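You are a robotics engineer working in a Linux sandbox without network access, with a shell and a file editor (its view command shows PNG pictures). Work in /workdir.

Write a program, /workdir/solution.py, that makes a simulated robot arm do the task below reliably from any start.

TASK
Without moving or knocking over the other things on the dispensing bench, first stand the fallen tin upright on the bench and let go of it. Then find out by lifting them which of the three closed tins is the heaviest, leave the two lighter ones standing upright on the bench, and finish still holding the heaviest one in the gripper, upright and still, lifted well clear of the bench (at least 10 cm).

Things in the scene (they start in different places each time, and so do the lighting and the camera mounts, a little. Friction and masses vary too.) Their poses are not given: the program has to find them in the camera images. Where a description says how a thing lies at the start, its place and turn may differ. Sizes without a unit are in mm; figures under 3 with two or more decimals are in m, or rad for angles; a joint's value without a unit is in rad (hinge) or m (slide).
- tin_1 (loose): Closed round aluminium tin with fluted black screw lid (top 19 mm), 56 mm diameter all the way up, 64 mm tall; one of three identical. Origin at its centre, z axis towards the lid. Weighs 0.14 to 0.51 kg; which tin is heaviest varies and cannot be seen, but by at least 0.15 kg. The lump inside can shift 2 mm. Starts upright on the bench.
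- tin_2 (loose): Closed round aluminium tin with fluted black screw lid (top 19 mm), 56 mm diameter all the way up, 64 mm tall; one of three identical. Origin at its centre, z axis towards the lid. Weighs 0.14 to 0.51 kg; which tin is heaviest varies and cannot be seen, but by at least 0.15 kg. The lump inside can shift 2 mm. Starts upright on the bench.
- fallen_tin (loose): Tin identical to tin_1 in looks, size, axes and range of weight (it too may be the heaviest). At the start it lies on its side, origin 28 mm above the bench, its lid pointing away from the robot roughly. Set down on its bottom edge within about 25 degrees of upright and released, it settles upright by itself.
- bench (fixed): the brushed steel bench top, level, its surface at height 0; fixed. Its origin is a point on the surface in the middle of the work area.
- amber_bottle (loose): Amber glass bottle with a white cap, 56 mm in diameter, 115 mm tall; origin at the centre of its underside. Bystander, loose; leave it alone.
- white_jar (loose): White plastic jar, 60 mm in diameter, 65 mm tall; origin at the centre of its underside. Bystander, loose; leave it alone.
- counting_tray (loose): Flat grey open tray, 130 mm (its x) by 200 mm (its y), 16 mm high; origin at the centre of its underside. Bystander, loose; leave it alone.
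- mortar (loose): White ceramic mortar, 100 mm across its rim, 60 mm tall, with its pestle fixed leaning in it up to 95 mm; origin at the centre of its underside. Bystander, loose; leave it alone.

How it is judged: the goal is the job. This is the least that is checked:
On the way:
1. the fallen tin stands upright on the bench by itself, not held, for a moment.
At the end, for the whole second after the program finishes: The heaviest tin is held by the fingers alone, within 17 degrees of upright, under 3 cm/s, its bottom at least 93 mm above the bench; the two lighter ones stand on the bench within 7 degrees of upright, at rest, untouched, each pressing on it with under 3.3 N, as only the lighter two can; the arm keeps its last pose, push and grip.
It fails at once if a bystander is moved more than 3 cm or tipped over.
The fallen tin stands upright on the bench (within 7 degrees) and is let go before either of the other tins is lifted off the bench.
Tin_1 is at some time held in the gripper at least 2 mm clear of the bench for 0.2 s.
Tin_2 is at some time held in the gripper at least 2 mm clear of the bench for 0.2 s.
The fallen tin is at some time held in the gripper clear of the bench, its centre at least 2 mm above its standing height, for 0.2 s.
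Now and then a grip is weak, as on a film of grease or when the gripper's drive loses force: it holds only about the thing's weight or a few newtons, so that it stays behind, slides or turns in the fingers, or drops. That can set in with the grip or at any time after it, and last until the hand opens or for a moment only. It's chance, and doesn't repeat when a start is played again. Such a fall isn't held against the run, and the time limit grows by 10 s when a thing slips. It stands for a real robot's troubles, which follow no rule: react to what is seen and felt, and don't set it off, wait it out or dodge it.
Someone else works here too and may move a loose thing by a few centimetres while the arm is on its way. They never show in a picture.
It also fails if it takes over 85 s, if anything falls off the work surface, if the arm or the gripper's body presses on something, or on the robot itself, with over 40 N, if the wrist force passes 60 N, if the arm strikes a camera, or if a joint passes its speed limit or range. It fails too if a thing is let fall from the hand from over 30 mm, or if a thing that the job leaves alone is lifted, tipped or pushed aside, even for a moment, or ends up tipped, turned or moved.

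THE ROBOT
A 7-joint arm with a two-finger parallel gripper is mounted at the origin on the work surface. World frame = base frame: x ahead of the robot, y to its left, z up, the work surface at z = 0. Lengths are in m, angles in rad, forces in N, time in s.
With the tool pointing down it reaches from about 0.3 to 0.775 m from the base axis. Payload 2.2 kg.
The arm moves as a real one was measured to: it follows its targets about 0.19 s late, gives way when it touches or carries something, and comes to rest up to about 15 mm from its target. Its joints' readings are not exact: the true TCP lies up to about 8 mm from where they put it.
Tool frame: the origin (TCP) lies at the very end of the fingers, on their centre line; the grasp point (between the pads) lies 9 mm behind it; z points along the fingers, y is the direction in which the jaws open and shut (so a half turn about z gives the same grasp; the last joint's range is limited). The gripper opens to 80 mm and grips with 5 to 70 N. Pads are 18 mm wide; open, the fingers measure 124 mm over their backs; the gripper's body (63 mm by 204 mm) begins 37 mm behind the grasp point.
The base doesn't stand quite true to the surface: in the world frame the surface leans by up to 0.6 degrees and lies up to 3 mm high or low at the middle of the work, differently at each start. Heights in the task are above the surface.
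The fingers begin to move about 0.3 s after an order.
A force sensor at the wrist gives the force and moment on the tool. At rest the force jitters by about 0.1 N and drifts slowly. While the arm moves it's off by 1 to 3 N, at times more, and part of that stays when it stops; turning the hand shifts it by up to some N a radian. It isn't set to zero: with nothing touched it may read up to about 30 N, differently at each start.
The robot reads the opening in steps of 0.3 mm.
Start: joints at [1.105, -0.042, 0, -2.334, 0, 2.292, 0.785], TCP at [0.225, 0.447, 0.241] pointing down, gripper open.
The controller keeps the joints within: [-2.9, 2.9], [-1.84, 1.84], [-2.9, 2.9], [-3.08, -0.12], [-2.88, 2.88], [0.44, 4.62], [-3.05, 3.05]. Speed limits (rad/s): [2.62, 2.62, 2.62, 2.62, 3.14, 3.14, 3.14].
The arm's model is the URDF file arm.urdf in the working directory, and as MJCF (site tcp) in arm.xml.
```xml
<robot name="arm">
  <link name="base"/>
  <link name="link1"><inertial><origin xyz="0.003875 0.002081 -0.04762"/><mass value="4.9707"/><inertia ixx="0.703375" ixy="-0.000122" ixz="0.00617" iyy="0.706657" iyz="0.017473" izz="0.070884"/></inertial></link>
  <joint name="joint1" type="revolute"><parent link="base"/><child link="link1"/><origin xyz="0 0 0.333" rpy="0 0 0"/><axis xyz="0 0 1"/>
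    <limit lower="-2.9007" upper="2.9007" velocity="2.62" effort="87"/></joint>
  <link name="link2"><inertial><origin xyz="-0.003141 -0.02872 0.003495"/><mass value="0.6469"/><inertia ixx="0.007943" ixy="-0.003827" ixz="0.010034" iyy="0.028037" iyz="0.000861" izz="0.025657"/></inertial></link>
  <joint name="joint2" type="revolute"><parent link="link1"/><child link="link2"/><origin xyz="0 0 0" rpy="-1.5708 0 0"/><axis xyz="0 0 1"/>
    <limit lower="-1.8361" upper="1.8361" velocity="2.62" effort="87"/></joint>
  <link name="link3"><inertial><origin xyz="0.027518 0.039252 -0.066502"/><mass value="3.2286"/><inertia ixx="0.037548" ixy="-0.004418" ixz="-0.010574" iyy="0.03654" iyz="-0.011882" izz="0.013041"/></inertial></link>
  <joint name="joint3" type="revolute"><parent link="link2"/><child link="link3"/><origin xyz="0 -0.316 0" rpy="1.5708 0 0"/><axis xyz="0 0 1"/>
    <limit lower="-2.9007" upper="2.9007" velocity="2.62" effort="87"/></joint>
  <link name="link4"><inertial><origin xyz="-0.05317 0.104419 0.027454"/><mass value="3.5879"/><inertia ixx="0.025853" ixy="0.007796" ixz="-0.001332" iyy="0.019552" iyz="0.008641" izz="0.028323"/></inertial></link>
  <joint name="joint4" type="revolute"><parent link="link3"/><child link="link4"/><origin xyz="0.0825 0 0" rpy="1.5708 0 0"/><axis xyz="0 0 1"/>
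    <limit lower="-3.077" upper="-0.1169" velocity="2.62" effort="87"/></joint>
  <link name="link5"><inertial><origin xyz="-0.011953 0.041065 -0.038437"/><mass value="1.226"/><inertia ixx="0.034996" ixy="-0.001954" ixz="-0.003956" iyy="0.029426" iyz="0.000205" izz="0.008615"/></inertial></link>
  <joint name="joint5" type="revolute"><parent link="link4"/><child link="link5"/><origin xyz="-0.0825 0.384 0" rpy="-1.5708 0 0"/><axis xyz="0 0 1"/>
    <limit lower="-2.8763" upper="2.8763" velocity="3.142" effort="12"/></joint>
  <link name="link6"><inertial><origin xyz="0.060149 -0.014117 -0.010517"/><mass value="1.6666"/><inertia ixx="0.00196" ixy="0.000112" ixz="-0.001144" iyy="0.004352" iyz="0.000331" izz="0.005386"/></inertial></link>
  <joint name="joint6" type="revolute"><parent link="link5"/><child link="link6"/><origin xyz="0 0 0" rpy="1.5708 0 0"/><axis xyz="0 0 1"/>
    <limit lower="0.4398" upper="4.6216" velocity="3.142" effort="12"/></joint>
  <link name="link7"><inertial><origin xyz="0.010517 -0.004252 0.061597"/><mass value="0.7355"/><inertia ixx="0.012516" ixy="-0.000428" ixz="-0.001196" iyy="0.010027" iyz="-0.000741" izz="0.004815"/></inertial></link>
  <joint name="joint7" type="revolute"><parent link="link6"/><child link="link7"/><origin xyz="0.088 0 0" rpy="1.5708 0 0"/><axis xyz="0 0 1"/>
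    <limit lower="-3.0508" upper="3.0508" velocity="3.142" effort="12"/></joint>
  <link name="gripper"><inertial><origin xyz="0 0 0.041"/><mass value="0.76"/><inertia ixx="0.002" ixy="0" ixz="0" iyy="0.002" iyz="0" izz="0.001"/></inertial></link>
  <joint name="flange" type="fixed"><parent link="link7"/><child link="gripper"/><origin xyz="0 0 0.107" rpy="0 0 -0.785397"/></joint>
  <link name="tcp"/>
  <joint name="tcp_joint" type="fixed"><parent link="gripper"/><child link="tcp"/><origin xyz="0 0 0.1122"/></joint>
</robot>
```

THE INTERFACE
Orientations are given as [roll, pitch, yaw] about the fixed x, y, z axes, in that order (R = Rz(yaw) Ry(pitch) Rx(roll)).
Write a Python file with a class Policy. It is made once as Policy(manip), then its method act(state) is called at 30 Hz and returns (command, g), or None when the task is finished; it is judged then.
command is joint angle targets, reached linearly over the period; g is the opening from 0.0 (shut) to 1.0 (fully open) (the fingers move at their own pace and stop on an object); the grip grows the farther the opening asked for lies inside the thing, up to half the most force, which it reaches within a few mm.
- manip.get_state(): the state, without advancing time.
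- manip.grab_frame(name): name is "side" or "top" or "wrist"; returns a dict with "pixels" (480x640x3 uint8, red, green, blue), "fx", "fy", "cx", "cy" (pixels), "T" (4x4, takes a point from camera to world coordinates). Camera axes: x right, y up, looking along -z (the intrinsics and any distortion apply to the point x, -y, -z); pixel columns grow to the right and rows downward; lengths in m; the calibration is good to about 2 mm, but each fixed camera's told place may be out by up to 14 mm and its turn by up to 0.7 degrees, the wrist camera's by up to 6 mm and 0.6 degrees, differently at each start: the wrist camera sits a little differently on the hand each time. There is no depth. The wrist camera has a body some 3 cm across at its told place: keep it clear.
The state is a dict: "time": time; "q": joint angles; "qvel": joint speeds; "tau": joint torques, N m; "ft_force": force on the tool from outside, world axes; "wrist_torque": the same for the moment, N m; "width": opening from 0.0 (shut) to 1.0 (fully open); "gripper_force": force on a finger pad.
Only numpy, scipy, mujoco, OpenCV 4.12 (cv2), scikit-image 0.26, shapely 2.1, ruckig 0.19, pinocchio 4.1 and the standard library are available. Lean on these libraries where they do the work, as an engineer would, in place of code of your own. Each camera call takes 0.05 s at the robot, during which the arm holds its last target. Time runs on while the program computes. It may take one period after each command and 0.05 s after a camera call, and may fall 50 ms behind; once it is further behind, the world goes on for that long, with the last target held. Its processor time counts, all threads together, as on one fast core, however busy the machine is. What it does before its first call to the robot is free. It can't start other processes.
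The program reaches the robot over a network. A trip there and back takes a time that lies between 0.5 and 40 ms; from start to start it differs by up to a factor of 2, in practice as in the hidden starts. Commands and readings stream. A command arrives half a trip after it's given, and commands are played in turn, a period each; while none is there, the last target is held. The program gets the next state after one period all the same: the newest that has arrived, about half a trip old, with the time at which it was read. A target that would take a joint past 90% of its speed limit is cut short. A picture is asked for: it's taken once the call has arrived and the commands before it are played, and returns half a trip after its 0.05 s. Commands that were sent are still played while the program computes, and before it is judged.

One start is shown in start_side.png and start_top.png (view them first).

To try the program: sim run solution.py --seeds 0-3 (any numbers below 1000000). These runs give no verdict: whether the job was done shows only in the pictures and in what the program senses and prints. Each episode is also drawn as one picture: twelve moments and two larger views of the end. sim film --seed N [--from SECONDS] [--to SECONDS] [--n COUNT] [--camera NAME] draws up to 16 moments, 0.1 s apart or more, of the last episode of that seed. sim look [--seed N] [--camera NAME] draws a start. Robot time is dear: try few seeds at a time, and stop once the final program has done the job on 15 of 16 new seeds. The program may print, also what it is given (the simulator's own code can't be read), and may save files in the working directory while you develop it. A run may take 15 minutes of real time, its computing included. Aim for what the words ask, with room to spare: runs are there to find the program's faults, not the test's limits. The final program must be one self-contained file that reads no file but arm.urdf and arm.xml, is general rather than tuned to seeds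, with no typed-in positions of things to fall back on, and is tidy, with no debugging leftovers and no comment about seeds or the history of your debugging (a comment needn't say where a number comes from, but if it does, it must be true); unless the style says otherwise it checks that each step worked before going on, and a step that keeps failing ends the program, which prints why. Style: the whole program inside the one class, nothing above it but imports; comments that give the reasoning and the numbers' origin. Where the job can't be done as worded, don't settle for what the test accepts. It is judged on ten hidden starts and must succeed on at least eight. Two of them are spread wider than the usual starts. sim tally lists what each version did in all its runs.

View /workdir/start_side.png

View /workdir/start_top.png

```bash
cd /workdir; ls -la; cat arm.xml; sim --help; sim run --help; sim look --help; sim film --help; nproc; python -V
```

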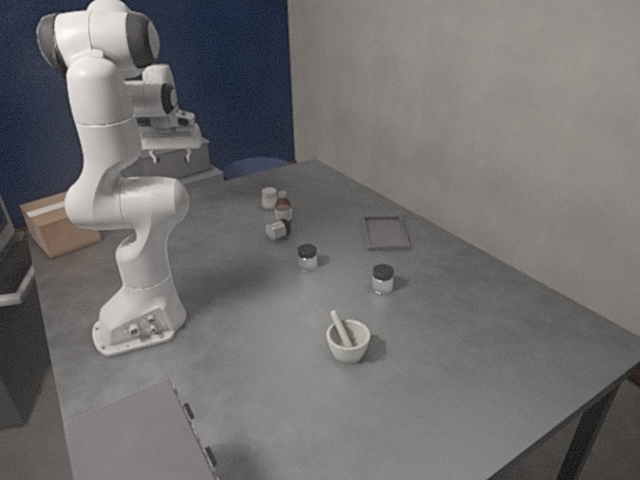

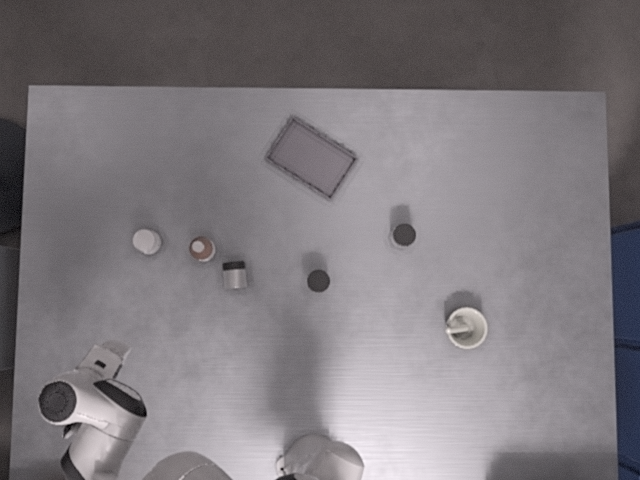

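```text
total 804
drwxr-xr-x  3 agent agent   4096 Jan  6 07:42 .
drwxr-xr-x 23 root  root    4096 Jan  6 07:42 ..
-rw-r--r--  1 agent agent   3568 Jan  1  1970 arm.urdf
-rw-r--r--  1 agent agent   2539 Jan  1  1970 arm.xml
drwxr-xr-x  2 agent agent   4096 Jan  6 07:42 pics
-rw-r--r--  1 agent agent 425247 Jan  1  1970 start_side.png
-rw-r--r--  1 agent agent 373388 Jan  1  1970 start_top.png
<mujoco model="arm">
  <compiler angle="radian" eulerseq="XYZ"/>
  <worldbody>
    <body name="link1" pos="0 0 0.333" euler="0 0 0">
      <joint name="joint1" axis="0 0 1" range="-2.9007 2.9007" armature="0.254"/>
      <inertial pos="0.003875 0.002081 -0.04762" mass="4.9707" fullinertia="0.703375 0.706657 0.070884 -0.000122 0.00617 0.017473"/>
      <body name="link2" pos="0 0 0" euler="-1.5708 0 0">
        <joint name="joint2" axis="0 0 1" range="-1.8361 1.8361" armature="0.169"/>
        <inertial pos="-0.003141 -0.02872 0.003495" mass="0.6469" fullinertia="0.007943 0.028037 0.025657 -0.003827 0.010034 0.000861"/>
        <body name="link3" pos="0 -0.316 0" euler="1.5708 0 0">
          <joint name="joint3" axis="0 0 1" range="-2.9007 2.9007" armature="0.118"/>
          <inertial pos="0.027518 0.039252 -0.066502" mass="3.2286" fullinertia="0.037548 0.03654 0.013041 -0.004418 -0.010574 -0.011882"/>
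          <body name="link4" pos="0.0825 0 0" euler="1.5708 0 0">
            <joint name="joint4" axis="0 0 1" range="-3.077 -0.1169" armature="0.106"/>
            <inertial pos="-0.05317 0.104419 0.027454" mass="3.5879" fullinertia="0.025853 0.019552 0.028323 0.007796 -0.001332 0.008641"/>
            <body name="link5" pos="-0.0825 0.384 0" euler="-1.5708 0 0">
              <joint name="joint5" axis="0 0 1" range="-2.8763 2.8763" armature="0.0643"/>
              <inertial pos="-0.011953 0.041065 -0.038437" mass="1.226" fullinertia="0.034996 0.029426 0.008615 -0.001954 -0.003956 0.000205"/>
              <body name="link6" pos="0 0 0" euler="1.5708 0 0">
                <joint name="joint6" axis="0 0 1" range="0.4398 4.6216" armature="0.0464"/>
                <inertial pos="0.060149 -0.014117 -0.010517" mass="1.6666" fullinertia="0.00196 0.004352 0.005386 0.000112 -0.001144 0.000331"/>
                <body name="link7" pos="0.088 0 0" euler="1.5708 0 0">
                  <joint name="joint7" axis="0 0 1" range="-3.0508 3.0508" armature="0.0324"/>
                  <inertial pos="0.010517 -0.004252 0.061597" mass="0.7355" fullinertia="0.012516 0.010027 0.004815 -0.000428 -0.001196 -0.000741"/>
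                  <body name="gripper" pos="0 0 0.107" euler="0 0 -0.785397">
                    <inertial pos="0 0 0.041" mass="0.76" diaginertia="0.002 0.002 0.001"/>
                    <site name="tcp" pos="0 0 0.1122"/>
                  </body>
                </body>
              </body>
            </body>
          </body>
        </body>
      </body>
    </body>
  </worldbody>
</mujoco>usage: sim [-h] {run,look,film,tally} ...

positional arguments:
  {run,look,film,tally}

options:
  -h, --help            show this help message and exit
usage: sim run [-h] [--seeds SEEDS] [--film] program

positional arguments:
  program

options:
  -h, --help     show this help message and exit
  --seeds SEEDS
  --film
usage: sim look [-h] [--seed SEED] [--camera CAMERA]

options:
  -h, --help       show this help message and exit
  --seed SEED
  --camera CAMERA
usage: sim film [-h] [--seed SEED] [--from START] [--to STOP] [--n N]
                [--camera CAMERA]

options:
  -h, --help       show this help message and exit
  --seed SEED
  --from START
  --to STOP
  --n N
  --camera CAMERA
4
Python 3.13.15
```

```bash
cd /workdir; for s in 0 1 2 3 4 5 6 7 8 9 10 11; do sim look --seed $s --camera top; done; sim look --seed 0 --camera wrist; sim look --seed 0; ls pics; sim tally
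```

```text
picture: /workdir/pics/look_1.png
picture: /workdir/pics/look_2.png
picture: /workdir/pics/look_3.png
picture: /workdir/pics/look_4.png
picture: /workdir/pics/look_5.png
picture: /workdir/pics/look_6.png
picture: /workdir/pics/look_7.png
picture: /workdir/pics/look_8.png
picture: /workdir/pics/look_9.png
picture: /workdir/pics/look_10.png
picture: /workdir/pics/look_11.png
picture: /workdir/pics/look_12.png
picture: /workdir/pics/look_13.png
picture: /workdir/pics/look_14.png
look_1.png
look_10.png
look_11.png
look_12.png
look_13.png
look_14.png
look_2.png
look_3.png
look_4.png
look_5.png
look_6.png
look_7.png
look_8.png
look_9.png
no runs yet
```

```bash
cd /workdir; python -c "
import cv2,numpy as np
I=[cv2.imread(f'pics/look_{i}.png') for i in range(1,15)]
print([i.shape for i in I])
cv2.imwrite('m.png',np.vstack([np.hstack(I[r*3:r*3+3]) for r in range(4)]))
"
```

View /workdir/m.png

View /workdir/pics/look_13.png

```text
[(480, 640, 3), (480, 640, 3), (480, 640, 3), (480, 640, 3), (480, 640, 3), (480, 640, 3), (480, 640, 3), (480, 640, 3), (480, 640, 3), (480, 640, 3), (480, 640, 3), (480, 640, 3), (480, 640, 3), (480, 640, 3)]
```

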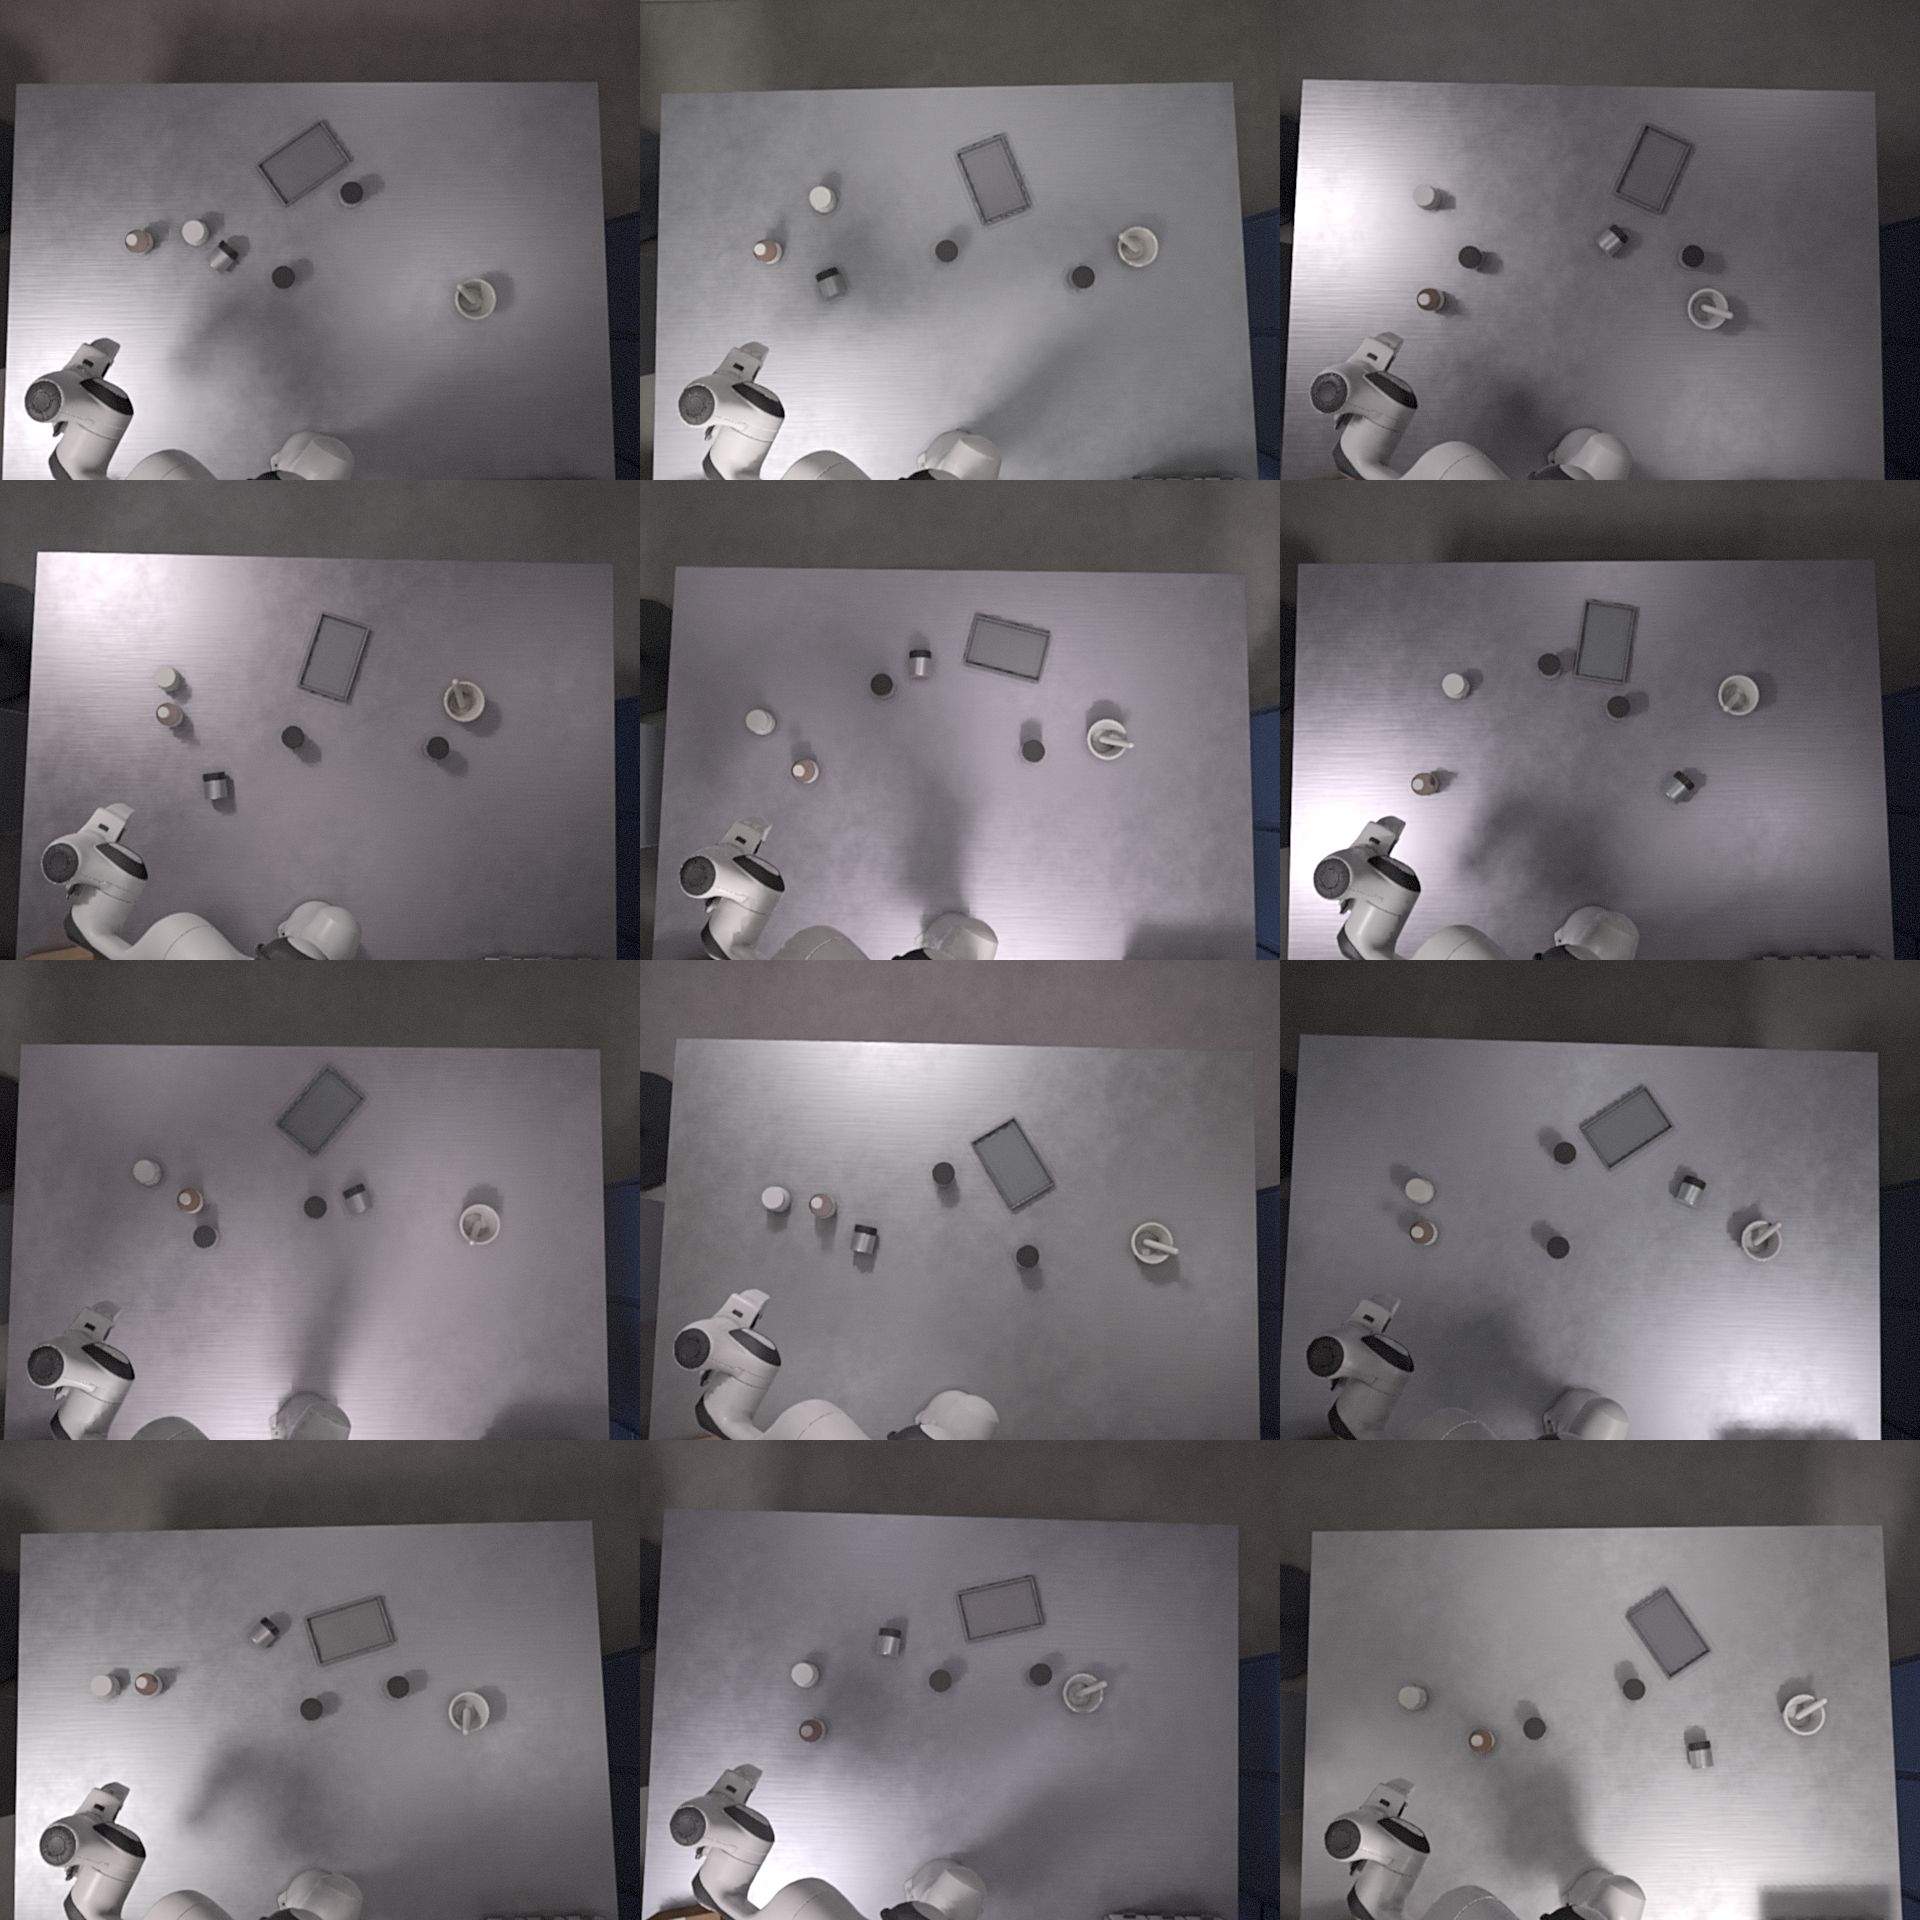

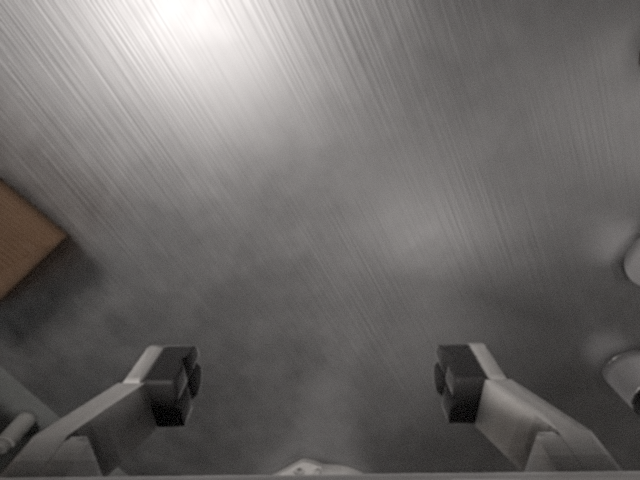

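```bash
cd /workdir; mkdir -p dev; cat > dev/probe1.py <<'E'
import numpy as np, mujoco, pickle, time, os
from scipy.spatial.transform import Rotation as Ro
class Policy:
    def __init__(s, manip):
        s.m=manip; s.M=mujoco.MjModel.from_xml_path('arm.xml'); s.D=mujoco.MjData(s.M); s.g=s.run(); s.log=[]; s.fr=[]; s.w=1.
    def fk(s,q):
        s.D.qpos[:]=q; mujoco.mj_kinematics(s.M,s.D); mujoco.mj_comPos(s.M,s.D)
        return s.D.site_xpos[0].copy(), s.D.site_xmat[0].reshape(3,3).copy()
    def ik(s,p,R,q):
        q=q.copy(); J=np.zeros((6,7))
        for i in range(50):
            a,B=s.fk(q); e=np.r_[p-a,Ro.from_matrix(R@B.T).as_rotvec()]
            if np.abs(e).max()<1e-5: break
            mujoco.mj_jacSite(s.M,s.D,J[:3],J[3:],0); q+=J.T@np.linalg.solve(J@J.T+1e-4*np.eye(6),e)
        return q
    def act(s,st):
        s.st=st
        r=next(s.g,None)
        if r is None: return None
        s.log.append(dict(st,cmd=s.q.copy(),g=s.w)); return s.q.copy(),s.w
    def wait(s,T):
        for i in range(int(T*30)): yield 1
    def move(s,p,R,T):
        a,A=s.fk(s.q); rv=Ro.from_matrix(R@A.T).as_rotvec(); n=int(T*30)
        for i in range(1,n+1):
            u=i/n; u=u**3*(10-15*u+6*u*u)
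            s.q=s.ik(a+(np.array(p)-a)*u,Ro.from_rotvec(rv*u).as_matrix()@A,s.q); yield 1
    def snap(s,*n):
        for k in n: s.fr.append((k,s.m.grab_frame(k),s.m.get_state()))
    def run(s):
        s.q=np.array(s.st['q']); s.snap('top','side','wrist'); yield from s.wait(.5)
        R=Ro.from_euler('xyz',[np.pi,0,0]).as_matrix()
        for p in [(.45,.2,.2),(.5,0,.2),(.45,-.2,.2)]:
            yield from s.move(p,R,1.5); yield from s.wait(1); s.snap('wrist')
        for z in (.15,.17,.15,.17,.19,.17):
            yield from s.move((.45,-.2,z),R,.6); yield from s.wait(1)
        s.snap('wrist','top','side')
        s.w=0.7; yield from s.wait(1); s.snap('wrist')
        s.w=0; yield from s.wait(1.2); s.snap('wrist')
        k=len([f for f in os.listdir('dev') if f.startswith('p1_')])
        pickle.dump((s.log,s.fr),open(f'dev/p1_{k}.pkl','wb'))
E
time sim run dev/probe1.py --seeds 0-1; ls dev
```

```text
seed 0: ran (21.92 s)
  peaks (forces smoothed over 0.04 s; joint_speed as a share of its limit): {'wrist_N': 1.4, 'joint_speed': 0.19}
seed 1: ran (21.87 s)
  peaks (forces smoothed over 0.04 s; joint_speed as a share of its limit): {'wrist_N': 1.4, 'joint_speed': 0.19}
seed 0 drawn, picture: /workdir/pics/film_2_0.png
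seed 1 drawn, picture: /workdir/pics/film_2_1.png
2 run
p1_0.pkl
p1_1.pkl
probe1.py

real	0m26.265s
user	0m0.038s
sys	0m0.000s
```

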